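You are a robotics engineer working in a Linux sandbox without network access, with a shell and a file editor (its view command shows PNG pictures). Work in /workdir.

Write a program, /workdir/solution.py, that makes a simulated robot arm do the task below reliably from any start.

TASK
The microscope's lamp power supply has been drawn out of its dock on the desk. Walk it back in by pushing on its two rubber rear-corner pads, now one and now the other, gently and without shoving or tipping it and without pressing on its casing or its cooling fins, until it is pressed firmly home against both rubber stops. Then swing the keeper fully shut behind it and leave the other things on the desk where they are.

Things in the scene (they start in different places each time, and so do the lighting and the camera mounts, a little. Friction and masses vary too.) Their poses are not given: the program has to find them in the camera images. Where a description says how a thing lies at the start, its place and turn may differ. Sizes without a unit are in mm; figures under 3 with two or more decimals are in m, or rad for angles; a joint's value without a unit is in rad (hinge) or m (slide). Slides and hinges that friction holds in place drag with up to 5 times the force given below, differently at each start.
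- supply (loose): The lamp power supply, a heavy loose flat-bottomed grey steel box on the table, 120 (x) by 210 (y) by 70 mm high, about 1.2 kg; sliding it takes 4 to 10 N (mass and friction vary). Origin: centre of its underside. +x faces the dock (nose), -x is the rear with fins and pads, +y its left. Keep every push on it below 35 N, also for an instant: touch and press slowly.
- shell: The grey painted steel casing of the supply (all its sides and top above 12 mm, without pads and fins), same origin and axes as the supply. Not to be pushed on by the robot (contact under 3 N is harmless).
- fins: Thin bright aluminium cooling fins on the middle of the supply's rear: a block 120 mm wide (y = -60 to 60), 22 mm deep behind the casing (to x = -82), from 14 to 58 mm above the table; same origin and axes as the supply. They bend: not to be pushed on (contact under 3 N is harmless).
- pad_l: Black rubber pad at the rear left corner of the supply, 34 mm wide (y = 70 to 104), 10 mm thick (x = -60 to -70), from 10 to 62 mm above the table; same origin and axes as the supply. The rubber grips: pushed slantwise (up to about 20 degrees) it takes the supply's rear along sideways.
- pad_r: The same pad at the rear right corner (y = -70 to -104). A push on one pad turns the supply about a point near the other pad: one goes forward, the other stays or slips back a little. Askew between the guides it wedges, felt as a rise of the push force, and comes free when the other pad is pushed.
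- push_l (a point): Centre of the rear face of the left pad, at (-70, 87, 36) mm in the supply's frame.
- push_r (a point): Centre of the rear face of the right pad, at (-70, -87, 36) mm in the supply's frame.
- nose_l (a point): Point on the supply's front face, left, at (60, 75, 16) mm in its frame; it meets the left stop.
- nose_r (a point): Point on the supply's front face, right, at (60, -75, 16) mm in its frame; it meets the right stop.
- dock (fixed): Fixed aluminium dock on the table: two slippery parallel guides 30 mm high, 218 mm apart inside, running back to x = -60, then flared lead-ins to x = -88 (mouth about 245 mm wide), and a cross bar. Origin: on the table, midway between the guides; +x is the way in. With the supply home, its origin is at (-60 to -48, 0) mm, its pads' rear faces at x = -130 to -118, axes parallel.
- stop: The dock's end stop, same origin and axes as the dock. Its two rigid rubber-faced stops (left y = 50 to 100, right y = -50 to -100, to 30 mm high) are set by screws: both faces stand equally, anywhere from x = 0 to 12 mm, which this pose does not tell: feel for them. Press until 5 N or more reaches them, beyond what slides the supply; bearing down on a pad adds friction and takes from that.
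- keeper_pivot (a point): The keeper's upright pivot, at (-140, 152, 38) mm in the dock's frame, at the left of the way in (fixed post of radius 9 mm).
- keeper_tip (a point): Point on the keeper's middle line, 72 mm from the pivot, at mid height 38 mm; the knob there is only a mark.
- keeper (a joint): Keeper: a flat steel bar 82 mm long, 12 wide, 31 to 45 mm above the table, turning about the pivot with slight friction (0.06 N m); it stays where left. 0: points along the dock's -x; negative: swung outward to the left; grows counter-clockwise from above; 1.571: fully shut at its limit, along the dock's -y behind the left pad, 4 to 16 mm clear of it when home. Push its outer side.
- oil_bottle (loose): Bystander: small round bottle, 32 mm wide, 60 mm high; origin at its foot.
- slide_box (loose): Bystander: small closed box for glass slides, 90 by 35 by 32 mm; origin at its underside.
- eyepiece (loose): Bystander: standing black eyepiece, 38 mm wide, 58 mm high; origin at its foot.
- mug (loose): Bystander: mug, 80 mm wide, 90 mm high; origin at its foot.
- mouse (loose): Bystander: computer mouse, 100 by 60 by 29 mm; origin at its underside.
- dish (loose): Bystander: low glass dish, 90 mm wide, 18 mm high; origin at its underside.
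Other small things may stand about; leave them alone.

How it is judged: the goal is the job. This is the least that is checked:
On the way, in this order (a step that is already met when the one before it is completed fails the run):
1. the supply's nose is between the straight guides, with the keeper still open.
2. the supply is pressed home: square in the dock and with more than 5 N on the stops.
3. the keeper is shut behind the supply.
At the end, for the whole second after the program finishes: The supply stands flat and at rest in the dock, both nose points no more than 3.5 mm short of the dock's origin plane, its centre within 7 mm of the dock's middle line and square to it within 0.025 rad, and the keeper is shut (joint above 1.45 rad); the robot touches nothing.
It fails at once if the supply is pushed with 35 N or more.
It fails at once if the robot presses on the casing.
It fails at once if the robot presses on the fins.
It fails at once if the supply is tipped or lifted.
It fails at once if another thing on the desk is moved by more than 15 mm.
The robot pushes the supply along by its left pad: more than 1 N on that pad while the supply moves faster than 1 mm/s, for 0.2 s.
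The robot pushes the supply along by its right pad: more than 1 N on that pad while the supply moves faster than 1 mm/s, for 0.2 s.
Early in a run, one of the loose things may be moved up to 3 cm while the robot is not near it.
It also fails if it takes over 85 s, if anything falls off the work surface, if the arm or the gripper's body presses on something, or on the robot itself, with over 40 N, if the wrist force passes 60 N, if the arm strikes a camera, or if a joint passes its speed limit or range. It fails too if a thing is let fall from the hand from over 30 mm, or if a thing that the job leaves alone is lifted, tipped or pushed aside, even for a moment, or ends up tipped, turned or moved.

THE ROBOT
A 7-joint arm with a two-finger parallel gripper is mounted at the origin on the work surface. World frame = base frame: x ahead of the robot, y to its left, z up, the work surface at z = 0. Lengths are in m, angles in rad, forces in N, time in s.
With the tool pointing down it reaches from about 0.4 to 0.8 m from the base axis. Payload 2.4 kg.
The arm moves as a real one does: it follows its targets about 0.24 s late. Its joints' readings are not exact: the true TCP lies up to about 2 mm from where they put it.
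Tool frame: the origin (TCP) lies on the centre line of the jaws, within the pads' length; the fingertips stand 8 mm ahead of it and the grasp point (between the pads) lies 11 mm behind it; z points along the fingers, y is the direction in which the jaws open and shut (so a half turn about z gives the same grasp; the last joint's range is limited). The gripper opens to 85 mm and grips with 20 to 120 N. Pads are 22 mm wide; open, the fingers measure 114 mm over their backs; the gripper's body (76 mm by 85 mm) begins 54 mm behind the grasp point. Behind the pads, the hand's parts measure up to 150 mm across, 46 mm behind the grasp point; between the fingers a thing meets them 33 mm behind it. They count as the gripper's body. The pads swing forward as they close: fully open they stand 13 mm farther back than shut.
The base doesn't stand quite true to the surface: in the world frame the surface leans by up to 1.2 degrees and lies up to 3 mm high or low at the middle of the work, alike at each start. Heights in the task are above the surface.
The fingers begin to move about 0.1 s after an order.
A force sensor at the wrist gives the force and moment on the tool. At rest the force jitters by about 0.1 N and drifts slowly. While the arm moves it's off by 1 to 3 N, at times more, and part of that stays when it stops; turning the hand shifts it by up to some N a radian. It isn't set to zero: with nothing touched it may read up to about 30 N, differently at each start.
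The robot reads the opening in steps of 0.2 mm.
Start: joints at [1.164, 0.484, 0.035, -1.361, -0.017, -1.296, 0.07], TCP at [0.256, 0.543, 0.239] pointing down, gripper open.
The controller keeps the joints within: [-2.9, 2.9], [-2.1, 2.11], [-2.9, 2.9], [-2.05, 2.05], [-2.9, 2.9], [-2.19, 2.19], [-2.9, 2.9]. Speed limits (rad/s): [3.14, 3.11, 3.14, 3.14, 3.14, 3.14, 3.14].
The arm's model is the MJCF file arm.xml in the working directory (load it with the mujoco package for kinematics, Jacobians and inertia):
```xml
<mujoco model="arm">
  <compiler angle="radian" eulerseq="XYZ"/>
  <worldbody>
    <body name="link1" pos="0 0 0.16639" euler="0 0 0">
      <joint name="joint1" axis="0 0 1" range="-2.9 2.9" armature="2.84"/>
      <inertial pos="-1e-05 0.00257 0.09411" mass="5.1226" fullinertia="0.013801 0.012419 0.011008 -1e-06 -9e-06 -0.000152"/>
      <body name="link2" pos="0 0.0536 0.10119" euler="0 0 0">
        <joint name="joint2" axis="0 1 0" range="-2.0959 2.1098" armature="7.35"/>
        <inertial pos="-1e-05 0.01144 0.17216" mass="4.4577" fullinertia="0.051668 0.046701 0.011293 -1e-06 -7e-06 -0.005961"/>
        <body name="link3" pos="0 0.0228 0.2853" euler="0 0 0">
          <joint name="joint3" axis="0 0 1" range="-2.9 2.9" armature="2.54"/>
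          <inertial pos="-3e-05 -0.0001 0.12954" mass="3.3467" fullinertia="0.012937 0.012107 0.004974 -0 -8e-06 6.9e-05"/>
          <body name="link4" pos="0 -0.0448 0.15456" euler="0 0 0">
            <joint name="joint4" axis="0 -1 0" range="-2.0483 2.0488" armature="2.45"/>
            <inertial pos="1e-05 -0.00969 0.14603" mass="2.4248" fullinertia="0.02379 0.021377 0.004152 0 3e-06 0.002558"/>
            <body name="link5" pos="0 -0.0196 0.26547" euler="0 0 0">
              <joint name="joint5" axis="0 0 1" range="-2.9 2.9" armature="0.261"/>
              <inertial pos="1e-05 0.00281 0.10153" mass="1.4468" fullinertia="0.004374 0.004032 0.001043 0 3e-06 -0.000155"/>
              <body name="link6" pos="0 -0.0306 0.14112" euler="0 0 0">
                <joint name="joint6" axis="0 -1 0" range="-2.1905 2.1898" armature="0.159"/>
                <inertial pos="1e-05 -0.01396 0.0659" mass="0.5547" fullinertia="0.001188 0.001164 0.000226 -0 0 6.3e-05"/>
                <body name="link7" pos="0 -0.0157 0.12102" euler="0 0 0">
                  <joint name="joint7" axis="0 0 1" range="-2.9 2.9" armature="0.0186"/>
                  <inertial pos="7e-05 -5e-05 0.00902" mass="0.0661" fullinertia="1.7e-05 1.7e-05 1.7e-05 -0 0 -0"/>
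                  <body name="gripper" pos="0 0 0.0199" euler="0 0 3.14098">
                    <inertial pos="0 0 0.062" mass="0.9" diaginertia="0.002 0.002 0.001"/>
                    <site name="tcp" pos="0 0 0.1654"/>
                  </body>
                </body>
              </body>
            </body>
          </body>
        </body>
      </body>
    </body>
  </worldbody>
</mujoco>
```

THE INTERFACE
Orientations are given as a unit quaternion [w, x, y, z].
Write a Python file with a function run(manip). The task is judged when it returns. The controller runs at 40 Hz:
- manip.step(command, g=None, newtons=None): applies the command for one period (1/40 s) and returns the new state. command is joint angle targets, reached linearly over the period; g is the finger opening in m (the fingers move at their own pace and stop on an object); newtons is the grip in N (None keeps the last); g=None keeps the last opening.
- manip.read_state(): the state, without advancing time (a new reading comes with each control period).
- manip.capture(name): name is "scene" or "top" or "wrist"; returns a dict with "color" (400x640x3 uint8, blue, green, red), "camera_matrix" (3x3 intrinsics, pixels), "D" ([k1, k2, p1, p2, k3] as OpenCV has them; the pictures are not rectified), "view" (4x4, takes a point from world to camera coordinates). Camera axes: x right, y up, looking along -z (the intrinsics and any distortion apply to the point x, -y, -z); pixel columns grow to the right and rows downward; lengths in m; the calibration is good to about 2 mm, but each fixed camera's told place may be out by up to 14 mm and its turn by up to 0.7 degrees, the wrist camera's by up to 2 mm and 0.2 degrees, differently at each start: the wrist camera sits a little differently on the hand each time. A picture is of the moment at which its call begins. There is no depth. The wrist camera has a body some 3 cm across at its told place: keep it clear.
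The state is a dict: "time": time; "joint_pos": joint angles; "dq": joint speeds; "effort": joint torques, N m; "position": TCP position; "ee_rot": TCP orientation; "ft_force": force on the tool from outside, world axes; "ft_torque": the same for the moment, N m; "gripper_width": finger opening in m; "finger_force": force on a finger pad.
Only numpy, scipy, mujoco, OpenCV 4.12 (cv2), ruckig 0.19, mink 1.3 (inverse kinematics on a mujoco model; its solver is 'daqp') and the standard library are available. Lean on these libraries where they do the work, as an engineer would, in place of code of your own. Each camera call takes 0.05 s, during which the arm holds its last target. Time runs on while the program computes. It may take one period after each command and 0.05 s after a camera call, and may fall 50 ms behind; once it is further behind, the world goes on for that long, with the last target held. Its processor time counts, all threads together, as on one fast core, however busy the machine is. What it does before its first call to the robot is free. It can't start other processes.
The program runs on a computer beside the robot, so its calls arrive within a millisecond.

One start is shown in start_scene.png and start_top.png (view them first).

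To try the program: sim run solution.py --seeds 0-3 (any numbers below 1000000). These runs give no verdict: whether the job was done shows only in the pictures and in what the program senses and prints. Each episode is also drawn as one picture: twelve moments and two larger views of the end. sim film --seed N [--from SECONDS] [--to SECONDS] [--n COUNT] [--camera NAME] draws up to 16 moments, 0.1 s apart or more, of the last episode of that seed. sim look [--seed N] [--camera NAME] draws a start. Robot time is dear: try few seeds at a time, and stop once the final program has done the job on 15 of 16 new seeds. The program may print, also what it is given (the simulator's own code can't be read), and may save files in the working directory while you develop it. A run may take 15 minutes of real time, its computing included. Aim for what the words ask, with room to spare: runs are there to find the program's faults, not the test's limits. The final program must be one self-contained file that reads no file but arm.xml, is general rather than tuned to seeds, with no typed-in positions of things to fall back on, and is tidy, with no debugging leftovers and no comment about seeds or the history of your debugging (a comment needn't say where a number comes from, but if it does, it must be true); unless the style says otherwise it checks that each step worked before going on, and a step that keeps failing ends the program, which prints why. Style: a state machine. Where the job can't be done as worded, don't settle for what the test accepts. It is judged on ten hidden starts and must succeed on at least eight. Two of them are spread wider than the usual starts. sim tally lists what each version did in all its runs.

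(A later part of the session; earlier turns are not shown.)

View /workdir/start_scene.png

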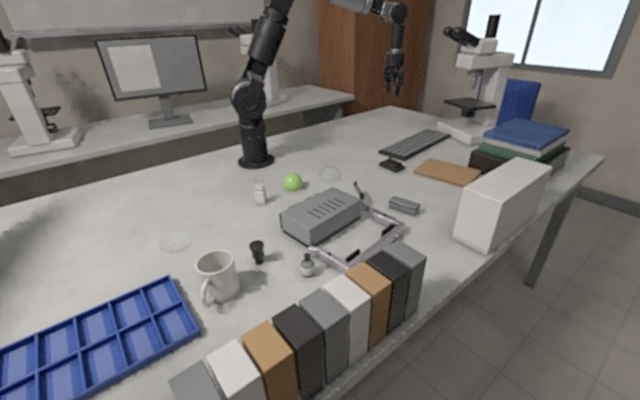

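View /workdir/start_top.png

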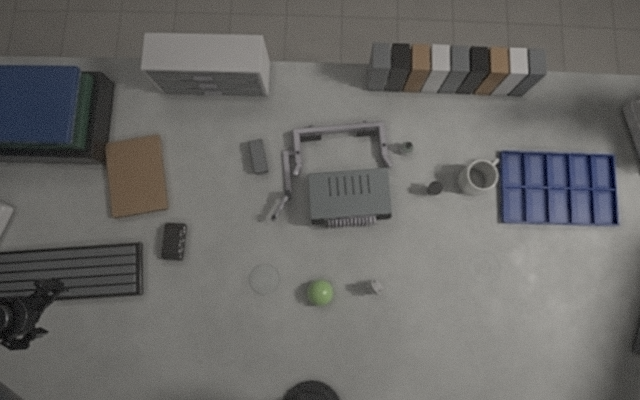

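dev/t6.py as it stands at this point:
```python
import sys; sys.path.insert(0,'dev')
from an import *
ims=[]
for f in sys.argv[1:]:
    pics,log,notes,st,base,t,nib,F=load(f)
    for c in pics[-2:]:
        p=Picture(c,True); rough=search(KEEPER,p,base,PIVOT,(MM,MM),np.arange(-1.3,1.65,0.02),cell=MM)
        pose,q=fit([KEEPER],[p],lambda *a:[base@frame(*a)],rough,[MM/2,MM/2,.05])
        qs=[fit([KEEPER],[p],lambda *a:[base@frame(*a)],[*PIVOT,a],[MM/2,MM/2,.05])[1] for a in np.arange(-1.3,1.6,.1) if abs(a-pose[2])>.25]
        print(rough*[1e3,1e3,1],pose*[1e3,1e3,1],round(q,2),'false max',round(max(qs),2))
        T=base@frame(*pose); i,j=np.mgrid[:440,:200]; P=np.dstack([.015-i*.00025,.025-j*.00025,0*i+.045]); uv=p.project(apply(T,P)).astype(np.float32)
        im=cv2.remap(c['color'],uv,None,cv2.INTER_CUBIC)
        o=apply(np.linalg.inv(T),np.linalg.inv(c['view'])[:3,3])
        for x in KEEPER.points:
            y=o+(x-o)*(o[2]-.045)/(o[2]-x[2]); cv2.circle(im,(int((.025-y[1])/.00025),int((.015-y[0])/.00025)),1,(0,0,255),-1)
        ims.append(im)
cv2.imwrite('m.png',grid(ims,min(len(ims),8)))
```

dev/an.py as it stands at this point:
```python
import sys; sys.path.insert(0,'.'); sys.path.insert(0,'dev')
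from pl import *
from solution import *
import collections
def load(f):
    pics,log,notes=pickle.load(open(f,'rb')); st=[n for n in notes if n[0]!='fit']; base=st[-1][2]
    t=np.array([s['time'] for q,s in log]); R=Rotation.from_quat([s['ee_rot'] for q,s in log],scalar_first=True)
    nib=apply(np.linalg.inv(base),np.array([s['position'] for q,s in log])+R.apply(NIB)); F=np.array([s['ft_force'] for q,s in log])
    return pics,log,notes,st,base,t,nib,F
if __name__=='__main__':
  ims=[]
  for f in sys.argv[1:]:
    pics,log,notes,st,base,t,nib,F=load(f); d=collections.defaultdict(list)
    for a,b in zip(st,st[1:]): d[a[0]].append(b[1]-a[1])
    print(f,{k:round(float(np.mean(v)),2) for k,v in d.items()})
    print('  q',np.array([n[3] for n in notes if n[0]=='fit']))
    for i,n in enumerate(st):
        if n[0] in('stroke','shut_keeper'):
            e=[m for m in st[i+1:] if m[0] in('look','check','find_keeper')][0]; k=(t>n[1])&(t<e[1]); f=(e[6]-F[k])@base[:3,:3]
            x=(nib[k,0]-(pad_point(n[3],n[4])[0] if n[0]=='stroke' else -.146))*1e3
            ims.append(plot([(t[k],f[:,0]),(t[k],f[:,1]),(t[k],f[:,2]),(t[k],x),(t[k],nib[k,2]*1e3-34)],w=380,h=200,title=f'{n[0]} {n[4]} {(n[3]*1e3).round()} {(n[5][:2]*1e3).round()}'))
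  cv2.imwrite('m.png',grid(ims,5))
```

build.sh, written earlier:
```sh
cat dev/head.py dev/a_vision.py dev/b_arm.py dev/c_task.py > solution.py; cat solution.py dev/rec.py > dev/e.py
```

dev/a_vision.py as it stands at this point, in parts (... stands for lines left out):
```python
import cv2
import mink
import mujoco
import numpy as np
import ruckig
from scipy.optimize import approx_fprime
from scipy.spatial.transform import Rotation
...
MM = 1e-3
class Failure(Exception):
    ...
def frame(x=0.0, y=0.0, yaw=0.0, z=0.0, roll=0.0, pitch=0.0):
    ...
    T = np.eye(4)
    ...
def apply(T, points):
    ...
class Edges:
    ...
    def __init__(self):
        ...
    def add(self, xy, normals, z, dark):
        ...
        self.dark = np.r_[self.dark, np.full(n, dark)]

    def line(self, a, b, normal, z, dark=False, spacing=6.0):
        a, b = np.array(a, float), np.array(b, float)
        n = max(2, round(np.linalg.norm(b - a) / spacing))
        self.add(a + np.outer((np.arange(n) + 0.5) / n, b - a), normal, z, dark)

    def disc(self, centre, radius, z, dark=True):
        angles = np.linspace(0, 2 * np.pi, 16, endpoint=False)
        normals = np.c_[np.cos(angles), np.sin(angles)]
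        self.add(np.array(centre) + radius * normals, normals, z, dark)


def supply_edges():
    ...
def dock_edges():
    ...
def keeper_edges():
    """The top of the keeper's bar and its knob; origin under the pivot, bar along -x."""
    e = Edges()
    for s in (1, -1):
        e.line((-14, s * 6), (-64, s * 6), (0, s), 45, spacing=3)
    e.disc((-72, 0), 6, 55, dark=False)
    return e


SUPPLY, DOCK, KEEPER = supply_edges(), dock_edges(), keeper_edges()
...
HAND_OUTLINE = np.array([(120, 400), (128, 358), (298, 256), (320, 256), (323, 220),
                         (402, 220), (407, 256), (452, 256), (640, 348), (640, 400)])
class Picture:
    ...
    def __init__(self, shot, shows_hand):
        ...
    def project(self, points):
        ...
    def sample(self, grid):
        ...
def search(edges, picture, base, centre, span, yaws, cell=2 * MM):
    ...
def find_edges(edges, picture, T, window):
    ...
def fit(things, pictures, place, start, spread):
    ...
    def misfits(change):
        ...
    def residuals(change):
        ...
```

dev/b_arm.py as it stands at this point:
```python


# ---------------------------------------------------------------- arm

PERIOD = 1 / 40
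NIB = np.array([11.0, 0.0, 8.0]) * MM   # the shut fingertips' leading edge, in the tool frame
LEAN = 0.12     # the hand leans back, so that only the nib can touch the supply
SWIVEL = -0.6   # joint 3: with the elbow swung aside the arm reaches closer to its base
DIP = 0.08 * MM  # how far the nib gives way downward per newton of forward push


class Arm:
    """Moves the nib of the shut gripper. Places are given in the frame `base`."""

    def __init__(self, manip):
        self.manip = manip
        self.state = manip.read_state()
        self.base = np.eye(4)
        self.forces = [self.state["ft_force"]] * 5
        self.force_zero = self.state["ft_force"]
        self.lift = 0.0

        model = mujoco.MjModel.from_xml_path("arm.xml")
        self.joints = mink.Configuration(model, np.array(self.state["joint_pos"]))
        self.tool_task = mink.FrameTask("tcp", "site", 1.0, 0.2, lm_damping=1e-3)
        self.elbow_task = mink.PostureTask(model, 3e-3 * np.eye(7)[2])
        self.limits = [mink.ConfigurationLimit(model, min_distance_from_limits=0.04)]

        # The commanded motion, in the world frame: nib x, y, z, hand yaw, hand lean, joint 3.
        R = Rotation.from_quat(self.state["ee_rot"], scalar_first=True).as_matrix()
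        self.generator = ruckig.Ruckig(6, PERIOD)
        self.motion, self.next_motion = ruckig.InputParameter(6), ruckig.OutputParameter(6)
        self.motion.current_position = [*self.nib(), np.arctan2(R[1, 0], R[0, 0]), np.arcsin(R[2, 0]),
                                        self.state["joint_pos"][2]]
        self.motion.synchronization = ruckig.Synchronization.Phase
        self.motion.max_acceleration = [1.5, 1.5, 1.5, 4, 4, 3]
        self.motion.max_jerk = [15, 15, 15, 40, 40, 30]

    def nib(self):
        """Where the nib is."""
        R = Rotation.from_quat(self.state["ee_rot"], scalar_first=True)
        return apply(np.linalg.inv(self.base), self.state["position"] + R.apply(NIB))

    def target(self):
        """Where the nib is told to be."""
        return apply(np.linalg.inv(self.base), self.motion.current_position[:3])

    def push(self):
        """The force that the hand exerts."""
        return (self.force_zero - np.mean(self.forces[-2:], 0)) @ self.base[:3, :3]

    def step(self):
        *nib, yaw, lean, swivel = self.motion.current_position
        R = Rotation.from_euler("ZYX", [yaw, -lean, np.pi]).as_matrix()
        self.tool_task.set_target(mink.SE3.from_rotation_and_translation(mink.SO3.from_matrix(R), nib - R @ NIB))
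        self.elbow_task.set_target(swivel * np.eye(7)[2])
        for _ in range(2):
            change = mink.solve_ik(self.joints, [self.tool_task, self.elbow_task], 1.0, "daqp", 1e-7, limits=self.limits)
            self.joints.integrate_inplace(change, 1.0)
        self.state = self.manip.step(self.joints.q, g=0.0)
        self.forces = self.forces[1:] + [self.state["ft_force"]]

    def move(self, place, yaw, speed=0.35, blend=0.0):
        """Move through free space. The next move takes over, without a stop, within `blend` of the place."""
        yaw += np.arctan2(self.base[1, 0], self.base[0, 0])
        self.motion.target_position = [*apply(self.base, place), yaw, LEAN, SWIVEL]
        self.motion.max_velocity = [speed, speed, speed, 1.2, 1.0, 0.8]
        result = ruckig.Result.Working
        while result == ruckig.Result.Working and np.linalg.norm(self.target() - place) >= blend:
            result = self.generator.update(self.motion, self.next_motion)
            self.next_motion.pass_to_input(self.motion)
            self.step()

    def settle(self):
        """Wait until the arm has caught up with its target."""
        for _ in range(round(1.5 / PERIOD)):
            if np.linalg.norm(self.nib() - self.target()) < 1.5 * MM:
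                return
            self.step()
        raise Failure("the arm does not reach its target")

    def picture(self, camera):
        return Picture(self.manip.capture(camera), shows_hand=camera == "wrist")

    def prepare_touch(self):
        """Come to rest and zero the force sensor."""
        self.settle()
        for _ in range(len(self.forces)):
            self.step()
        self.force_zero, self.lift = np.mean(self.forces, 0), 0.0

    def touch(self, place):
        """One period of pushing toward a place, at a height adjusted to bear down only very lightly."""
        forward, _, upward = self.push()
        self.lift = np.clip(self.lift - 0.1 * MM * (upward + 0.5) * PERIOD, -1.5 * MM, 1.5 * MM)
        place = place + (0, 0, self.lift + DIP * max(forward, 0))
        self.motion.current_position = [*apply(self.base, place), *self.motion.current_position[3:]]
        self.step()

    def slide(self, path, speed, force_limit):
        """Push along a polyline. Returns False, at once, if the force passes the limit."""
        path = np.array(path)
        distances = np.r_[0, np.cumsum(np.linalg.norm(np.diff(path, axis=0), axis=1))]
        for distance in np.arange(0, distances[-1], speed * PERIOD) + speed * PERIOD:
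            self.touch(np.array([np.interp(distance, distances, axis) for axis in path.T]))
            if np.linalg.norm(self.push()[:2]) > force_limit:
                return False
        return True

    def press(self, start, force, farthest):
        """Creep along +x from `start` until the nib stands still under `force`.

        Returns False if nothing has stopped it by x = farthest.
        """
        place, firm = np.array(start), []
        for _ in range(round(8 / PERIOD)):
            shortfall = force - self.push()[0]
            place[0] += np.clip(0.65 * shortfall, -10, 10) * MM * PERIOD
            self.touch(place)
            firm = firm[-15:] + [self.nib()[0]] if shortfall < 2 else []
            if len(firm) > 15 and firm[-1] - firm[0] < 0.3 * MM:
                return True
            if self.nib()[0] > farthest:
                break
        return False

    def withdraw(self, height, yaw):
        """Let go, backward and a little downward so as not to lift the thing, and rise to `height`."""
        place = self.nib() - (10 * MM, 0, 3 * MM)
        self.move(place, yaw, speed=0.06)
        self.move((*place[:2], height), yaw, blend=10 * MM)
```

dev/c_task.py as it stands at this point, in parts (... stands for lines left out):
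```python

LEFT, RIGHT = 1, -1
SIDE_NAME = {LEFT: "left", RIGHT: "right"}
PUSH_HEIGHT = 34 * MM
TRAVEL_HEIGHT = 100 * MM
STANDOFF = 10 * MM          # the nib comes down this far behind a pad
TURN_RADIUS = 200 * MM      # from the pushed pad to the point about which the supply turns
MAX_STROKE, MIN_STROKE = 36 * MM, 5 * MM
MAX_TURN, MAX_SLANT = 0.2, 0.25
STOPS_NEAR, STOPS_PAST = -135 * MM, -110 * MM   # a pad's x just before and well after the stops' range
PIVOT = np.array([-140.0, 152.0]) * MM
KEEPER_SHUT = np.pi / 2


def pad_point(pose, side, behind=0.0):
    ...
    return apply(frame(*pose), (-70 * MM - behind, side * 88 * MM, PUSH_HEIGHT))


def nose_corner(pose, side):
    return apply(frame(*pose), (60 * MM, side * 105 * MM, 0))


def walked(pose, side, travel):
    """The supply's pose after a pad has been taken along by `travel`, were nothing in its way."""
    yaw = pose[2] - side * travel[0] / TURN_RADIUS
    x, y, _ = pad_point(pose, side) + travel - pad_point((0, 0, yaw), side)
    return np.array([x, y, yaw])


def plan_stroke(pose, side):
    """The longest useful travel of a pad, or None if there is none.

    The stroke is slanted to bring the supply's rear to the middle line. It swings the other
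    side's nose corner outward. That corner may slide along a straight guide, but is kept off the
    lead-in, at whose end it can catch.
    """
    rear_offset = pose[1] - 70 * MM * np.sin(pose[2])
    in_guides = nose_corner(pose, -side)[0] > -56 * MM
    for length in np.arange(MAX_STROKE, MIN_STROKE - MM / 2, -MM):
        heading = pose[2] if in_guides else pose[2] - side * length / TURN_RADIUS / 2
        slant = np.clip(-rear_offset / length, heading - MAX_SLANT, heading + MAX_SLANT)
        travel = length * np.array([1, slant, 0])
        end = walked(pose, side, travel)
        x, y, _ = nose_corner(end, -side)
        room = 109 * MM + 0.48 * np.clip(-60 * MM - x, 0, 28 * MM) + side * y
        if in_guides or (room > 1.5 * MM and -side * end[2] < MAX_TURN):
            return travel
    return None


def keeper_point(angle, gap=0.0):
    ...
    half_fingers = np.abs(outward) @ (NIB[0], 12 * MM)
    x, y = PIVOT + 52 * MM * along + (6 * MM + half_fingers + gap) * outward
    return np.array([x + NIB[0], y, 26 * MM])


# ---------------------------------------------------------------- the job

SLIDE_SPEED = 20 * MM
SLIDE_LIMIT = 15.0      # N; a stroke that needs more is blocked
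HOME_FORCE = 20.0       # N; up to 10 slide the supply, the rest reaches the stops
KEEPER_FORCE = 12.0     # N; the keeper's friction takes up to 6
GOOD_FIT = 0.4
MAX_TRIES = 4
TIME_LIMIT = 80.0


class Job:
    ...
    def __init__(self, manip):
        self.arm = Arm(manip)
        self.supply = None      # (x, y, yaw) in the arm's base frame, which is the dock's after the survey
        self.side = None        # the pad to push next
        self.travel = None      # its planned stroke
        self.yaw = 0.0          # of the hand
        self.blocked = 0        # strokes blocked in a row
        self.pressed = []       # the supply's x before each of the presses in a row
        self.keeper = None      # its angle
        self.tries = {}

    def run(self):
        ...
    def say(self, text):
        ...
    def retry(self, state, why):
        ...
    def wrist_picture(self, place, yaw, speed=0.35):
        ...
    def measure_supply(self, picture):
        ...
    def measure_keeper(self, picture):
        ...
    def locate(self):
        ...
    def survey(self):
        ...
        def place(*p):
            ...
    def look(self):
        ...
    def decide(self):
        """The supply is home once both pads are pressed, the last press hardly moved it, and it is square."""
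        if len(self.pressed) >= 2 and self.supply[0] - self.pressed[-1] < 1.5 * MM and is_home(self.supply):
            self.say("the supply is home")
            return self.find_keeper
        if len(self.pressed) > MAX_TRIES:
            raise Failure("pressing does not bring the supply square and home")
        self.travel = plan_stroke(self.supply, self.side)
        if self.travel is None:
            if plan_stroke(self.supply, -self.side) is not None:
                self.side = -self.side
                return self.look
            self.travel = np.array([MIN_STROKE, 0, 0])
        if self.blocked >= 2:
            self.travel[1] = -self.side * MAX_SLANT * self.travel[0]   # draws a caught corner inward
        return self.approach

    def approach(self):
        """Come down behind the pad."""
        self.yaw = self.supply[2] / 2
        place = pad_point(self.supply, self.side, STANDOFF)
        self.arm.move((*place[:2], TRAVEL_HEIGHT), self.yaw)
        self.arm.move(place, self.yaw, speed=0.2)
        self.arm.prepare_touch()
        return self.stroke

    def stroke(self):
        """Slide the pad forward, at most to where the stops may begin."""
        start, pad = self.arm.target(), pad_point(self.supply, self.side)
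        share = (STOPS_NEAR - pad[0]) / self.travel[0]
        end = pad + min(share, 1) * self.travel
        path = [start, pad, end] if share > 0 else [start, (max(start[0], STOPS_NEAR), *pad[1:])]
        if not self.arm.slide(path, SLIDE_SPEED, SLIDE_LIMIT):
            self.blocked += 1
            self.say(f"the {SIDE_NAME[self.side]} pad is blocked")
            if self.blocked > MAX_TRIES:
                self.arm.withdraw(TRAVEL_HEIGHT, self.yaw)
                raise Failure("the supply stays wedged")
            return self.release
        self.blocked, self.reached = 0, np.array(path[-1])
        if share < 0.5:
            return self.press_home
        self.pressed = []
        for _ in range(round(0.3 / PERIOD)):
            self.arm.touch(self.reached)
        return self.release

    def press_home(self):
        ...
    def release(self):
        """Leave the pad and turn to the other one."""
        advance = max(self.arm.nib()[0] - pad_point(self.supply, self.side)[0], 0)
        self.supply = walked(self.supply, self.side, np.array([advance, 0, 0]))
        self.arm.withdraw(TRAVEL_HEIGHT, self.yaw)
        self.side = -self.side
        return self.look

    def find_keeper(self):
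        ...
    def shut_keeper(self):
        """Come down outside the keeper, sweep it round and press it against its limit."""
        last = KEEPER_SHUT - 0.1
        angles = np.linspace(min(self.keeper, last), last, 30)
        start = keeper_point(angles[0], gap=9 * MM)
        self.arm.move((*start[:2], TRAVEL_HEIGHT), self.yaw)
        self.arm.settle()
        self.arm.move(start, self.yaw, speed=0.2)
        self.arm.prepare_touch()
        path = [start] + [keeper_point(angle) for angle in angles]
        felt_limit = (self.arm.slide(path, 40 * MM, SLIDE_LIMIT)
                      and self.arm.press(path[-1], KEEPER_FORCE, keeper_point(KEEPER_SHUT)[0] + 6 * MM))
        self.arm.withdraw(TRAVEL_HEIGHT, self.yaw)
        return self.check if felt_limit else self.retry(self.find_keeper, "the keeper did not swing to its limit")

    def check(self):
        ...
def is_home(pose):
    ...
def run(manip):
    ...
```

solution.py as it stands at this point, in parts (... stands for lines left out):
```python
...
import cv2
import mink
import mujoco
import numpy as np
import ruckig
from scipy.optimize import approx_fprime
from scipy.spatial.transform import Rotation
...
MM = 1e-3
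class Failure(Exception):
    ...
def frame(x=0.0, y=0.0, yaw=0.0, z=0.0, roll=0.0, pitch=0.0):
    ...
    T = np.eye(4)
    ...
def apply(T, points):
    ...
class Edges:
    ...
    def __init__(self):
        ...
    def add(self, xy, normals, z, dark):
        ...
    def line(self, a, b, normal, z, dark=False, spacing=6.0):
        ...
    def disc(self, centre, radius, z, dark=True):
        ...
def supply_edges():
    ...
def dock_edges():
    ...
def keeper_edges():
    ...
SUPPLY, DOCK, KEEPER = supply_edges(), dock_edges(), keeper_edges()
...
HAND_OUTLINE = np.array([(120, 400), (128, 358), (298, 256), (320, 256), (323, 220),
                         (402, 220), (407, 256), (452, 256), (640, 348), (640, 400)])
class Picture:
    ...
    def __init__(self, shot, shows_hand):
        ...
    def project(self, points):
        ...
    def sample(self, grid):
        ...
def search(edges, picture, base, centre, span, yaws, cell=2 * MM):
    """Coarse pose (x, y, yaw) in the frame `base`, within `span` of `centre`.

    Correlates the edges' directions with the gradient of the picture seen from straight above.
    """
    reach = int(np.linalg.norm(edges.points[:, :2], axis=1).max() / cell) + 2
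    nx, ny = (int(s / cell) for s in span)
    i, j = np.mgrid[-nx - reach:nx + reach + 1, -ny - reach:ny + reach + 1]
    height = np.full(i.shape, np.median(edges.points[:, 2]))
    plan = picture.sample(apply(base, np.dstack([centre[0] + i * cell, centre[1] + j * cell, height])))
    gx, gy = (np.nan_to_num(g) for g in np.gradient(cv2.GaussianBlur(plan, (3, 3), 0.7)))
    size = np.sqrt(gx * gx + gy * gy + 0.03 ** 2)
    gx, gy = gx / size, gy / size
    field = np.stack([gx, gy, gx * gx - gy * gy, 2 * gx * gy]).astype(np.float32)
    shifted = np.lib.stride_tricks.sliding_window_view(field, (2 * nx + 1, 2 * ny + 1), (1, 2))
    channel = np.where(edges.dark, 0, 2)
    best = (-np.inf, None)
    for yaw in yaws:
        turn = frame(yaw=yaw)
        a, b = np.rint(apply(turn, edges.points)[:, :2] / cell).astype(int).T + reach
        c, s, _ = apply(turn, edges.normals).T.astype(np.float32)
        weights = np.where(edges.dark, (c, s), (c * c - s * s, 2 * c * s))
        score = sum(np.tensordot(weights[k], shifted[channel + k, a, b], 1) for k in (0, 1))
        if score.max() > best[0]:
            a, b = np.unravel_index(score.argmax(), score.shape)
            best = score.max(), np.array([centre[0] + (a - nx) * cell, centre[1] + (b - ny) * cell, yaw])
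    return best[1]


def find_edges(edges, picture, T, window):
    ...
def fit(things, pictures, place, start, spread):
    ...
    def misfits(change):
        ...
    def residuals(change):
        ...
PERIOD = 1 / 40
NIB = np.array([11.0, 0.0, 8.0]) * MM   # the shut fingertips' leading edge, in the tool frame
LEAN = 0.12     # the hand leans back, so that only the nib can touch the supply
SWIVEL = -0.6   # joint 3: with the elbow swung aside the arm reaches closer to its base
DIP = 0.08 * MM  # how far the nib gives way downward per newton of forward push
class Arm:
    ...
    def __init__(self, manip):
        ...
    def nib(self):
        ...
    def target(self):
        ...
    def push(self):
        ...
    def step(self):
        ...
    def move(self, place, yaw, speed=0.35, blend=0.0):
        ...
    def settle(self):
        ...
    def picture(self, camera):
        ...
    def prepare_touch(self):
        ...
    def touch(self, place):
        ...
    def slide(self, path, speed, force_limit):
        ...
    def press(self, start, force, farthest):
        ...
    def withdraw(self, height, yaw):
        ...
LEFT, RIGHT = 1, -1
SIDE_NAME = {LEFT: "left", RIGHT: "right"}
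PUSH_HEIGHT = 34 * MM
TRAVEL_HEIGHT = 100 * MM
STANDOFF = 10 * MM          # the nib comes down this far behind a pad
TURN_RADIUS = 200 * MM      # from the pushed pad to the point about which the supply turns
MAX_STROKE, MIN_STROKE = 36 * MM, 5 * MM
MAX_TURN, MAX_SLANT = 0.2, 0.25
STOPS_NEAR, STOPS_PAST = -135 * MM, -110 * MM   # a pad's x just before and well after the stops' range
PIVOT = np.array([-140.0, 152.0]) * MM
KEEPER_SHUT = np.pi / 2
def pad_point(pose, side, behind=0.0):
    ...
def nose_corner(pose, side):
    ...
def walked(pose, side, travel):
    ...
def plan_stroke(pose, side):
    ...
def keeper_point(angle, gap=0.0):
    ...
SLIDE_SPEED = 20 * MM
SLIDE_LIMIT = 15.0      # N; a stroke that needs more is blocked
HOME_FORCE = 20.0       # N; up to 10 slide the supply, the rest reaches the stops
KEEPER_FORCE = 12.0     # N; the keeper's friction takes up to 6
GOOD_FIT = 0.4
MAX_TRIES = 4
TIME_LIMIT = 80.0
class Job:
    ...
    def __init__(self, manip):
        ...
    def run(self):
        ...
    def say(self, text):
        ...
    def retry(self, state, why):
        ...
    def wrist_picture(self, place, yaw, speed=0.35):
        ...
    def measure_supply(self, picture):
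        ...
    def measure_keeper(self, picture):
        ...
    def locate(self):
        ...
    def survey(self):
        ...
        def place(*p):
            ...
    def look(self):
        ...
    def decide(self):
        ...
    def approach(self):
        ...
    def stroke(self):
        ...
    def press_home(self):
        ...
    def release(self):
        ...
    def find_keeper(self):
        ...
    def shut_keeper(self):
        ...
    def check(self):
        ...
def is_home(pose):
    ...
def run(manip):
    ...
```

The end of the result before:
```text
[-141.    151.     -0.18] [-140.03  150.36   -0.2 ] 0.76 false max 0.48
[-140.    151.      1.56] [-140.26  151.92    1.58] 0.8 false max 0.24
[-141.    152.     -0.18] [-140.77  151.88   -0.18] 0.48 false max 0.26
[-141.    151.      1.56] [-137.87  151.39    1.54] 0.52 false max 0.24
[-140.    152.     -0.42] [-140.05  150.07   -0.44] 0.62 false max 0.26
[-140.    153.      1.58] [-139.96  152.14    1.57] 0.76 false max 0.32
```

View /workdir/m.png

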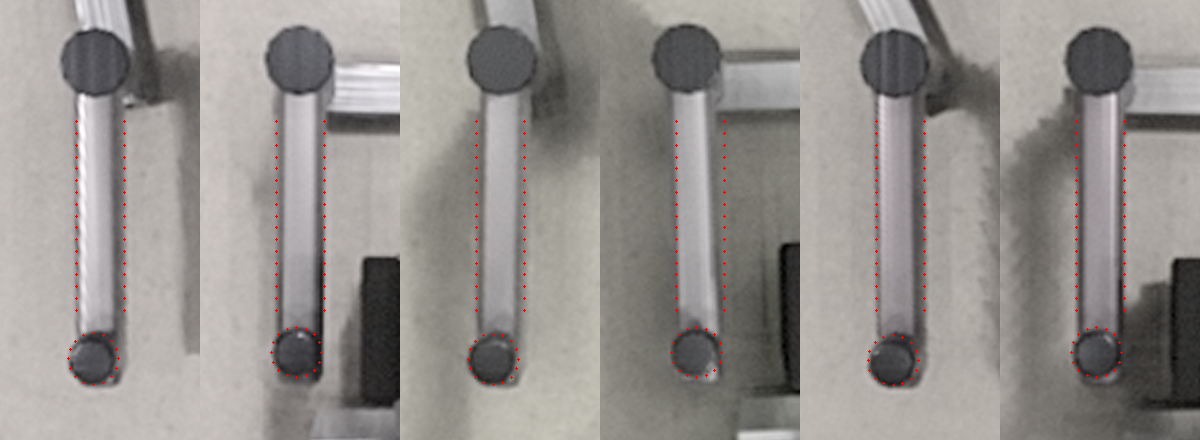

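```bash
cd /workdir; python - <<'E'
def sub(f,*pairs):
    s=open(f).read()
    for a,b in pairs:
        assert s.count(a)==1,(a,s.count(a)); s=s.replace(a,b)
    open(f,'w').write(s)
sub('dev/a_vision.py',
('''    """The top of the keeper's bar and its knob; origin under the pivot, bar along -x."""''','''    """The top of the keeper's bar, its knob and the pivot's cap; origin under the pivot, bar along -x."""'''),
("e.line((-14, s * 6), (-64, s * 6), (0, s), 45, spacing=3)\n    e.disc((-72, 0), 6, 55, dark=False)","e.line((-14, s * 5.5), (-64, s * 5.5), (0, s), 44.5, spacing=4)\n    e.disc((-72, 0), 5.7, 53)\n    e.disc((0, 0), 8.8, 46)"),
("def disc(self, centre, radius, z, dark=True):","def dark_disc(self, centre, radius, z):"),
("radius * normals, normals, z, dark)","radius * normals, normals, z, True)"))
s=open('dev/a_vision.py').read().replace("e.disc(","e.dark_disc("); open('dev/a_vision.py','w').write(s)
sub('dev/b_arm.py',
("DIP = 0.08 * MM ","DIP = 0.11 * MM "),
("self.lift - 0.1 * MM * (upward + 0.5) * PERIOD, -1.5 * MM, 1.5 * MM)","self.lift - 0.2 * MM * (upward + 1) * PERIOD, -2 * MM, 2 * MM)"),
("[1.5, 1.5, 1.5, 4, 4, 3]","[2, 2, 2, 4, 4, 3]"),("[15, 15, 15, 40, 40, 30]","[20, 20, 20, 40, 40, 30]"),
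("np.clip(0.65 * shortfall, -10, 10)","np.clip(0.8 * shortfall, -12, 12)"),
)
sub('dev/c_task.py',
("MAX_STROKE, MIN_STROKE = 36 * MM, 5 * MM","MAX_STROKE, MIN_STROKE = 40 * MM, 5 * MM"),
("[0] > -56 * MM","[0] > -58 * MM"),
("SLIDE_SPEED = 20 * MM","SLIDE_SPEED = 24 * MM"),
("HOME_FORCE = 20.0 ","HOME_FORCE = 21.0 "),
('''        """The supply is home once both pads are pressed, the last press hardly moved it, and it is square."""
        if len(self.pressed) >= 2 and self.supply[0] - self.pressed[-1] < 1.5 * MM and is_home(self.supply):
''','''        """Go on pushing until both pads are pressed and the supply is dead square or moves no more."""
        if (len(self.pressed) >= 2 and is_home(self.supply)
                and (abs(self.supply[2]) < 0.007 or self.supply[0] - self.pressed[-1] < 1.5 * MM)):
'''),
('''        self.arm.move((*place[:2], TRAVEL_HEIGHT), self.yaw)
        self.arm.move(place, self.yaw, speed=0.2)
''','''        if np.linalg.norm((self.arm.target() - place)[:2]) > 6 * MM:
            self.arm.move((*place[:2], TRAVEL_HEIGHT), self.yaw)
        self.arm.move(place, self.yaw, speed=0.25)
'''),
("if share < 0.5:","if share < 0.85:"),
('''        self.supply = walked(self.supply, self.side, np.array([advance, 0, 0]))
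''','''        self.supply = walked(self.supply, self.side, self.travel * advance / self.travel[0], guided=True)
'''),
('''def walked(pose, side, travel):
    """The supply's pose after a pad has been taken along by `travel`, were nothing in its way."""
    yaw = pose[2] - side * travel[0] / TURN_RADIUS
''','''def in_guides(pose, side):
    return nose_corner(pose, side)[0] > -58 * MM


def walked(pose, side, travel, guided=False):
    """The supply's pose after a pad has been taken along by `travel`; `guided` lets the guides limit its turn."""
    yaw = pose[2] - side * travel[0] / TURN_RADIUS
    if guided and in_guides(pose, -side):
        yaw = side * max(side * yaw, -0.04)
'''),
("    in_guides = nose_corner(pose, -side)[0] > -58 * MM\n","    guided = in_guides(pose, -side)\n"),
("pose[2] if in_guides else","pose[2] if guided else"),("if in_guides or (room","if guided or (room"),
("self.arm.slide(path, 40 * MM,","self.arm.slide(path, 45 * MM,"),
("        self.blocked = 0        # strokes","        self.reached = None     # where the stroke ended\n        self.blocked = 0        # strokes"),
)
E
sh dev/build.sh; python dev/t6.py data/r_*; mv data/r_* old/; sim run dev/e.py --seeds 40-43; python dev/an.py data/r_*
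```

View /workdir/m.png

```text
[-141.    151.     -0.18] [-140.73  151.06   -0.18] 0.68 false max 0.5
[-139.    152.      1.58] [-139.86  151.88    1.58] 0.62 false max 0.51
[-141.    151.     -0.16] [-141.01  151.15   -0.18] 0.54 false max 0.39
[-140.    151.      1.56] [-140.98  151.55    1.58] 0.52 false max 0.49
[-141.    153.     -0.44] [-140.94  150.35   -0.45] 0.64 false max 0.48
[-139.    151.      1.56] [-139.53  151.68    1.56] 0.71 false max 0.52
seed 40: stopped at 2.64 s: the program stopped with an error, or used up its computing time (2.64 s, 0.42 s of it while the program computed)
  peaks (forces smoothed over 0.04 s; joint_speed as a share of its limit): {'wrist_N': 1.51, 'joint_speed': 0.22}
  printed:
    Traceback (most recent call last):
      File "/workdir/dev/e.py", line 662, in run
        try: _run(r)
             ~~~~^^^
      File "/workdir/dev/e.py", line 635, in run
        Job(manip).run()
        ~~~~~~~~~~~~~~^^
      File "/workdir/dev/e.py", line 449, in run
        state = state()
      File "/workdir/dev/e.py", line 655, in g
        r.notes.append((name,self.arm.state['time'],self.arm.base,self.supply if self.supply is None else np.array(self.supply),self.side,self.travel,self.arm.force_zero)); return f(self)
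                                                                                                                                                                                    ~^^^^^^
      File "/workdir/dev/e.py", line 494, in survey
        second = self.wrist_picture(apply(frame(*dock), (-0.15, -0.06, 0.18) + shift), dock[2])
      File "/workdir/dev/e.py", line 462, in wrist_picture
        self.arm.move(place, yaw, speed)
        ~~~~~~~~~~~~~^^^^^^^^^^^^^^^^^^^
      File "/workdir/dev/e.py", line 288, in move
        result = self.generator.update(self.motion, self.next_motion)
    ruckig.RuckigError: 
    [ruckig] error in step 1, dof: 2 input: 
    inp.synchronization = Synchronization.Phase
    inp.current_position = [0.5088652360783044, 0.008056461792705808, 0.22, -0.1499999999999994, 0.12, -0.6000000000000001]
    inp.current_velocity = [0, 2.775557561562891e-17, 0, -3.885780586188048e-16, 0, -1.110223024625157e-16]
    inp.current_acceleration = [0, 0, 0, 0, 0, 0]
    inp.target_position = [0.5107743280147405, -0.08461911719654655, 0.18, -0.1349999999999995, 0.12, -0.6]
    inp.target_velocity = [0, 0, 0, 0, 0, 0]
    inp.target_acceleration = [0, 0, 0, 0, 0, 0]
    inp.max_velocity = [0.35, 0.35, 0.35, 1.2, 1, 0.8]
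    inp.max_acceleration = [2, 2, 2, 4, 4, 3]
    inp.max_jerk = [20, 20, 20, 40, 40, 30]
    inp.max_position = [inf, inf, inf, inf, inf, inf]
    inp.min_position = [-inf, -inf, -inf, -inf, -inf, -inf]
    
    saved data/r_1799219047_13748.pkl
seed 41: ran (42.67 s, 0.37 s of it while the program computed)
  peaks (forces smoothed over 0.04 s; joint_speed as a share of its limit): {'wrist_N': 20.33, 'joint_speed': 0.29}
  printed:
      3.3 s  dock at [0.679 0.111 0.099], fit 0.76
      4.6 s  supply at x -154.9 mm, y -3.5 mm, yaw 0.026
      9.6 s  supply at x -138.7 mm, y -10.2 mm, yaw -0.161
     14.8 s  supply at x -118.1 mm, y 0.8 mm, yaw 0.005
     20.3 s  supply at x -81.0 mm, y -1.9 mm, yaw -0.036
     24.6 s  pressed the right pad with 20.1 N
     26.7 s  supply at x -61.0 mm, y 2.9 mm, yaw 0.024
     30.2 s  pressed the left pad with 20.1 N
     32.3 s  supply at x -57.9 mm, y 1.7 mm, yaw 0.002
     32.3 s  the supply is home
     33.7 s  keeper at -0.20 rad
     41.3 s  done: supply at x -58.1 mm, y 1.8 mm, yaw -0.010; keeper at 1.58 rad
    saved data/r_1799219102_13751.pkl
seed 42: ran (48.19 s, 0.44 s of it while the program computed)
  peaks (forces smoothed over 0.04 s; joint_speed as a share of its limit): {'wrist_N': 20.6, 'joint_speed': 0.51}
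  printed:
      3.6 s  dock at [0.662 0.023 0.062], fit 0.68
      4.7 s  supply at x -170.8 mm, y 10.1 mm, yaw 0.079
     10.1 s  supply at x -146.8 mm, y -6.3 mm, yaw -0.104
     15.3 s  supply at x -126.4 mm, y 5.1 mm, yaw 0.067
     19.7 s  supply at x -116.7 mm, y -0.7 mm, yaw -0.007
     25.1 s  supply at x -81.1 mm, y 2.7 mm, yaw 0.039
     30.1 s  pressed the left pad with 20.2 N
     32.2 s  supply at x -54.4 mm, y -2.1 mm, yaw -0.019
     35.9 s  pressed the right pad with 20.0 N
     37.9 s  supply at x -52.5 mm, y -0.2 mm, yaw 0.000
     37.9 s  the supply is home
     38.9 s  keeper at -0.24 rad
     46.8 s  done: supply at x -53.3 mm, y -0.1 mm, yaw 0.001; keeper at 1.57 rad
    saved data/r_1799219111_13752.pkl
seed 43: stopped at 2.79 s: the program stopped with an error, or used up its computing time (2.79 s, 0.37 s of it while the program computed)
  peaks (forces smoothed over 0.04 s; joint_speed as a share of its limit): {'wrist_N': 1.44, 'joint_speed': 0.24}
  printed:
    Traceback (most recent call last):
      File "/workdir/dev/e.py", line 662, in run
        try: _run(r)
             ~~~~^^^
      File "/workdir/dev/e.py", line 635, in run
        Job(manip).run()
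        ~~~~~~~~~~~~~~^^
      File "/workdir/dev/e.py", line 449, in run
        state = state()
      File "/workdir/dev/e.py", line 655, in g
        r.notes.append((name,self.arm.state['time'],self.arm.base,self.supply if self.supply is None else np.array(self.supply),self.side,self.travel,self.arm.force_zero)); return f(self)
                                                                                                                                                                                    ~^^^^^^
      File "/workdir/dev/e.py", line 494, in survey
        second = self.wrist_picture(apply(frame(*dock), (-0.15, -0.06, 0.18) + shift), dock[2])
      File "/workdir/dev/e.py", line 462, in wrist_picture
        self.arm.move(place, yaw, speed)
        ~~~~~~~~~~~~~^^^^^^^^^^^^^^^^^^^
      File "/workdir/dev/e.py", line 288, in move
        result = self.generator.update(self.motion, self.next_motion)
    ruckig.RuckigError: 
    [ruckig] error in step 1, dof: 2 input: 
    inp.synchronization = Synchronization.Phase
    inp.current_position = [0.5159883358331224, -0.07355019789149436, 0.2200000000000001, 0.05000000000000093, 0.12, -0.5999999999999999]
    inp.current_velocity = [-1.387778780781446e-17, 2.775557561562891e-17, 0, 2.775557561562891e-17, 6.938893903907228e-18, -1.387778780781446e-17]
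    inp.current_acceleration = [0, 0, 0, 0, 0, 0]
    inp.target_position = [0.5303357972714391, -0.168758242189565, 0.18, 0.09500000000000072, 0.12, -0.6]
    inp.target_velocity = [0, 0, 0, 0, 0, 0]
    inp.target_acceleration = [0, 0, 0, 0, 0, 0]
    inp.max_velocity = [0.35, 0.35, 0.35, 1.2, 1, 0.8]
    inp.max_acceleration = [2, 2, 2, 4, 4, 3]
    inp.max_jerk = [20, 20, 20, 40, 40, 30]
    inp.max_position = [inf, inf, inf, inf, inf, inf]
    inp.min_position = [-inf, -inf, -inf, -inf, -inf, -inf]
    
    saved data/r_1799219047_13753.pkl
seed 40 drawn, picture: /workdir/pics/film_13_40.png
seed 41 drawn, picture: /workdir/pics/film_13_41.png
seed 42 drawn, picture: /workdir/pics/film_13_42.png
seed 43 drawn, picture: /workdir/pics/film_13_43.png
4 run
data/r_1799219047_13748.pkl {'locate': 0.0}
  q []
data/r_1799219047_13753.pkl {'locate': 0.0}
  q []
data/r_1799219102_13751.pkl {'locate': 0.0, 'survey': 3.34, 'look': 1.26, 'decide': 0.0, 'approach': 1.12, 'stroke': 1.64, 'release': 0.7, 'press_home': 2.05, 'find_keeper': 1.38, 'shut_keeper': 6.95}
  q [0.76 0.71 0.79 0.73 0.83 0.7  0.84 0.64 0.59 0.72]
data/r_1799219111_13752.pkl {'locate': 0.0, 'survey': 3.59, 'look': 1.22, 'decide': 0.0, 'approach': 1.12, 'stroke': 1.62, 'release': 0.69, 'press_home': 2.61, 'find_keeper': 1.0, 'shut_keeper': 7.2}
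  q [0.68 0.77 0.78 0.73 0.73 0.72 0.73 0.72 0.55 0.68 0.72]
```

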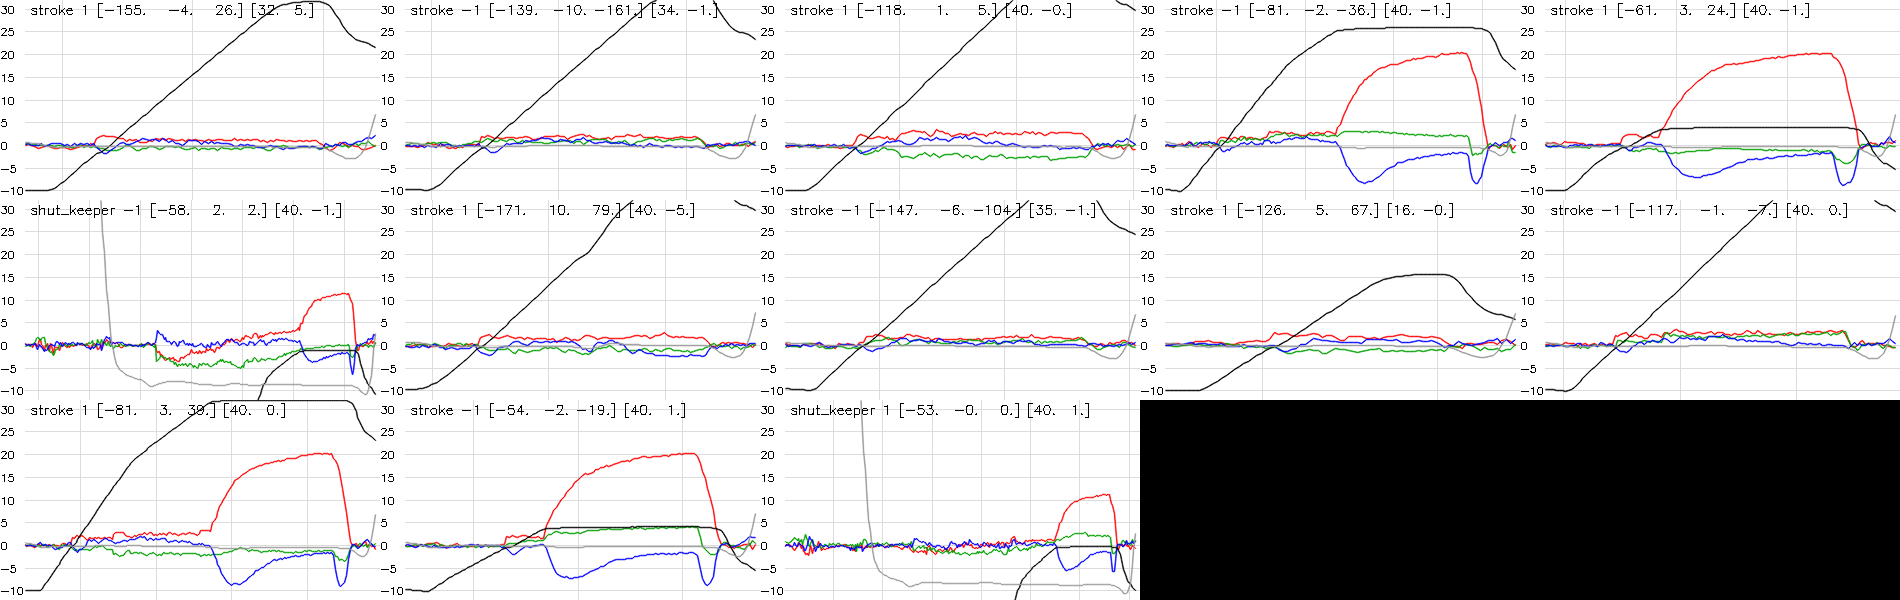

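```bash
cd /workdir; python - <<'E'
def sub(f,*pairs):
    s=open(f).read()
    for a,b in pairs:
        assert s.count(a)==1,(a,s.count(a)); s=s.replace(a,b)
    open(f,'w').write(s)
sub('dev/b_arm.py',
('''            result = self.generator.update(self.motion, self.next_motion)
            self.next_motion.pass_to_input(self.motion)
            self.step()
''','''            try:
                result = self.generator.update(self.motion, self.next_motion)
                self.next_motion.pass_to_input(self.motion)
            except ruckig.RuckigError:   # a move right on the border of two profiles: shift the border
                self.motion.max_jerk = [0.999 * jerk for jerk in self.motion.max_jerk]
            self.step()
'''),("[20, 20, 20, 40, 40, 30]","[21, 21, 21, 41, 41, 31]"))
E
sh dev/build.sh
cat > dev/t7.py <<'E'
import sys; sys.path.insert(0,'dev')
from an import *
import solution as S
np.set_printoptions(precision=3,suppress=True)
# push model
X=[];Y=[]
for f in glob.glob('old/r_17992189*')+glob.glob('data/r_17992191*'):
    pics,log,notes,st,base,t,nib,F=load(f); d=[n for n in st if n[0]=='approach']
    for a,b in zip(d,d[1:]):
        s=a[4]
        if not in_guides(a[3],-s):
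            tr=pad_point(b[3],s)-pad_point(a[3],s); X.append([tr[0],s*tr[1]]); Y.append(-s*(b[3][2]-a[3][2])); print(a[3],s,a[5][:2]*1e3,tr[:2]*1e3,Y[-1])
c=np.linalg.lstsq(np.array(X),np.array(Y),rcond=None)[0]; print('R',1/c[0],'k',c[1]/c[0],np.array(X)@c-Y)
# fake arm: ruckig fuzz and reach
class M:
    def __init__(s):
        s.m=mujoco.MjModel.from_xml_path('arm.xml'); s.d=mujoco.MjData(s.m); s.q=np.array([1.164,0.484,0.035,-1.361,-0.017,-1.296,0.07]); s.t=0; s.v=0; s.lim=0
    def read_state(s):
        s.d.qpos[:]=s.q; mujoco.mj_kinematics(s.m,s.d)
        return dict(time=s.t,joint_pos=s.q,position=s.d.site_xpos[0].copy(),ee_rot=Rotation.from_matrix(s.d.site_xmat[0].reshape(3,3)).as_quat(scalar_first=True),ft_force=np.zeros(3))
    def step(s,q,g): s.v=max(s.v,abs(q-s.q).max()*40); s.q=q.copy(); s.t+=.025; return s.read_state()
for x in (.33,.35,.37,.40,.62,.7):
  for y,yaw in ((0,0),(.2,-.3),(-.2,.3),(.3,.3)):
    m=M(); a=Arm(m); a.move((x+.08,y,.22),yaw,.45); e=[]
    for p in [(x,y+.09,.1),(x,y+.09,.034),(x,y+.09,.1),(x,y-.09,.1),(x,y-.09,.034),(x,y,.1),(x,y,.034)]:
        a.move(p,yaw); e.append(np.linalg.norm(a.nib()-p)*1e3)
    print(x,y,'err',max(e).round(2),'v',round(m.v,2),m.q,'lean',Rotation.from_quat(a.state['ee_rot'],scalar_first=True).as_matrix()[:2,2])
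a=Arm(M()); rng=np.random.default_rng(0); a.step=lambda:None; n=0
for i in range(20000):
    p=np.round(rng.uniform([.45,-.1,.03],[.55,.1,.2]),rng.choice([2,3,9])); a.move(p,round(rng.uniform(-.2,.2),2),rng.choice([.06,.25,.35,.45]),rng.choice([0,0,.01]))
print('jerk after fuzz',a.motion.max_jerk)
E
python dev/t7.py
```

```bash
cd /workdir; cat > dev/t8.py <<'E'
import sys; sys.path.insert(0,'dev')
from an import *
import solution as S, inspect
src=inspect.getsource(S.search).replace("    best = (-np.inf, None)\n","    best = (-np.inf, None); top=-1e9\n").replace("        if score.max()","        top=np.maximum(top,score)\n        if score.max()").replace("    return best[1]","""    a,b=np.unravel_index(top.argmax(),top.shape); k=int(.011/cell); top[max(a-k,0):a+k+1,max(b-k,0):b+k+1]=0
    return best[1],round(float(best[0])),round(float(top.max()))""")
ns=dict(vars(S)); exec(src,ns); se=ns['search']
for f in sys.argv[1:]:
    pics,log,notes,st,base,t,nib,F=load(f)
    if len(pics)<3: continue
    s,*m0=se(SUPPLY,Picture(pics[0],False),np.eye(4),(.58,0),(.2,.33),np.arange(-.7,.71,.05),3*MM); p=Picture(pics[1],True)
    s,*m1=se(SUPPLY,p,np.eye(4),s,(.07,.07),s[2]+np.arange(-10,11)*.03)
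    d,*m2=se(DOCK,p,np.eye(4),apply(frame(*s),(.16,0,0)),(.09,.09),s[2]+np.arange(-20,21)*.025)
    L=[n for n in st if n[0]=='look']
    print('top',m0,'sup',m1,'dock',m2,[se(SUPPLY,Picture(c,True),base,n[3],(.044,.044),n[3][2]+np.arange(-10,11)*.03)[1:] for c,n in zip(pics[3:],L)])
E
python dev/t8.py old/r_17992189* data/r_17992191*
```

```text
[-0.171 -0.005  0.142] 1 [36.    10.855] [38.827 12.869] 0.23849425076288766
[-0.153 -0.009 -0.097] -1 [36.     2.532] [38.675 -0.722] 0.18870964820734953
[-0.131  0.003  0.092] 1 [21.    3.21] [23.149  5.397] 0.13098364850670755
[-0.17  -0.002 -0.102] -1 [36.    -5.414] [36.312 -6.37 ] 0.20394370824413377
[-0.152  0.006  0.102] 1 [36.     0.962] [36.645  1.354] 0.18155131956147294
[-0.131 -0.005 -0.079] -1 [20.    -0.208] [19.799 -0.455] 0.09753442031985415
[-0.161  0.001 -0.113] -1 [36.    -8.796] [38.567 -9.169] 0.22176907946089747
[-0.142  0.007  0.108] 1 [31.     0.326] [33.099  0.989] 0.16349055200673096
[-0.155 -0.004  0.026] 1 [32.     5.364] [33.455  5.244] 0.18737161140615483
[-0.139 -0.01  -0.161] -1 [34.    -0.987] [34.26  -1.628] 0.16600187775316544
[-0.171  0.01   0.079] 1 [40.    -4.573] [40.359 -3.763] 0.18337616607482232
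[-0.147 -0.006 -0.104] -1 [35.    -1.015] [35.204 -0.876] 0.17131205217171863
[-0.126  0.005  0.067] 1 [16.    -0.421] [15.963 -0.51 ] 0.0735456176871767
R 0.2072675716587885 k 0.8266019117129584 [ 0.     0.001  0.002 -0.003  0.001 -0.     0.001  0.    -0.005  0.006 -0.004  0.002  0.001]
0.33 0 err 406.28 v 139.26 [ 2.86  -0.657  2.86  -2.008 -2.425  1.178  2.031] lean [-0.141  0.633]
0.33 0.2 err 284.55 v 159.63 [ 2.86  -0.827  2.86  -2.008 -2.249  1.355  2.146] lean [-0.153  0.823]
0.33 -0.2 err 75.74 v 136.2 [ 2.86  -0.505  2.86  -2.008 -2.76   0.908  2.005] lean [-0.102  0.252]
0.33 0.3 err 64.09 v 44.04 [ 1.353  0.592 -0.6   -1.993  0.476 -0.589  0.162] lean [0.114 0.035]
0.35 0 err 415.28 v 105.6 [ 2.86  -0.657  2.86  -2.008 -2.386  1.163  2.001] lean [-0.103  0.637]
0.35 0.2 err 570.43 v 63.15 [ 1.41   0.772 -0.936 -2.008  0.822 -0.71   0.296] lean [ 0.114 -0.036]
0.35 -0.2 err 524.45 v 98.47 [ 0.121  0.687 -0.847 -2.008  0.908 -0.779 -1.59 ] lean [0.114 0.036]
0.35 0.3 err 0.08 v 4.13 [ 1.308  0.615 -0.6   -1.953  0.491 -0.608  0.118] lean [0.114 0.035]
0.37 0 err 407.3 v 114.88 [ 2.86  -0.659  2.86  -2.008 -2.346  1.15   1.97 ] lean [-0.065  0.642]
0.37 0.2 err 18.19 v 30.22 [ 1.249  0.644 -0.728 -2.008  0.558 -0.623  0.487] lean [ 0.114 -0.035]
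0.37 -0.2 err 1.26 v 29.78 [-0.007  0.573 -0.62  -2.008  0.683 -0.683 -1.379] lean [0.114 0.035]
0.37 0.3 err 0.02 v 3.13 [ 1.264  0.64  -0.6   -1.912  0.504 -0.629  0.078] lean [0.114 0.035]
0.4 0 err 0.28 v 2.86 [ 0.917  1.122 -1.296 -2.008  1.357 -1.088 -1.006] lean [0.118 0.   ]
0.4 0.2 err 0.03 v 3.33 [ 1.103  0.611 -0.6   -1.97   0.419 -0.612  0.565] lean [ 0.114 -0.035]
0.4 -0.2 err 0.02 v 1.66 [ 0.     0.605 -0.6   -1.945  0.668 -0.704 -1.321] lean [0.114 0.035]
0.4 0.3 err 0.0 v 1.26 [ 1.203  0.677 -0.6   -1.847  0.522 -0.661  0.026] lean [0.114 0.035]
0.62 0 err 0.0 v 1.13 [ 0.43   0.865 -0.6   -1.493  0.605 -0.845 -0.361] lean [ 0.12 -0.  ]
0.62 0.2 err 0.0 v 0.95 [ 0.756  0.935 -0.6   -1.367  0.513 -0.9    0.376] lean [ 0.114 -0.035]
0.62 -0.2 err 0.0 v 1.57 [ 0.035  0.931 -0.6   -1.352  0.677 -0.963 -1.029] lean [0.114 0.035]
0.62 0.3 err 0.0 v 1.14 [ 0.832  0.982 -0.6   -1.261  0.585 -0.947 -0.139] lean [0.114 0.035]
0.7 0 err 0.0 v 1.66 [ 0.359  1.    -0.6   -1.22   0.607 -0.971 -0.304] lean [ 0.12 -0.  ]
0.7 0.2 err 0.0 v 1.55 [ 0.641  1.067 -0.6   -1.087  0.526 -1.03   0.383] lean [ 0.114 -0.035]
0.7 -0.2 err 0.0 v 2.05 [ 0.003  1.064 -0.6   -1.074  0.674 -1.081 -0.915] lean [0.114 0.035]
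0.7 0.3 err 0.0 v 1.87 [ 0.706  1.115 -0.6   -0.974  0.592 -1.078 -0.126] lean [0.114 0.035]
jerk after fuzz [21.0, 21.0, 21.0, 41.0, 41.0, 31.0]
```

```text
top [153, 117] sup [178, 143] dock [128, 96] [(143, 113), (141, 126), (139, 110), (151, 121), (111, 88), (136, 108), (140, 116), (157, 124), (150, 122)]
top [171, 145] sup [176, 128] dock [152, 109] [(139, 115), (154, 115), (134, 117), (166, 122), (109, 86), (138, 105), (129, 107), (172, 125), (158, 124)]
top [183, 139] sup [163, 130] dock [168, 112] [(154, 125), (143, 128), (136, 117), (159, 126), (156, 134), (115, 92), (131, 113), (147, 118), (154, 130), (169, 133)]
top [154, 124] sup [188, 130] dock [180, 110] [(160, 132), (148, 114), (148, 120), (163, 121), (157, 128), (170, 126)]
top [182, 130] sup [162, 121] dock [173, 116] [(151, 123), (134, 105), (141, 118), (166, 123), (152, 122), (156, 116), (161, 133)]
```

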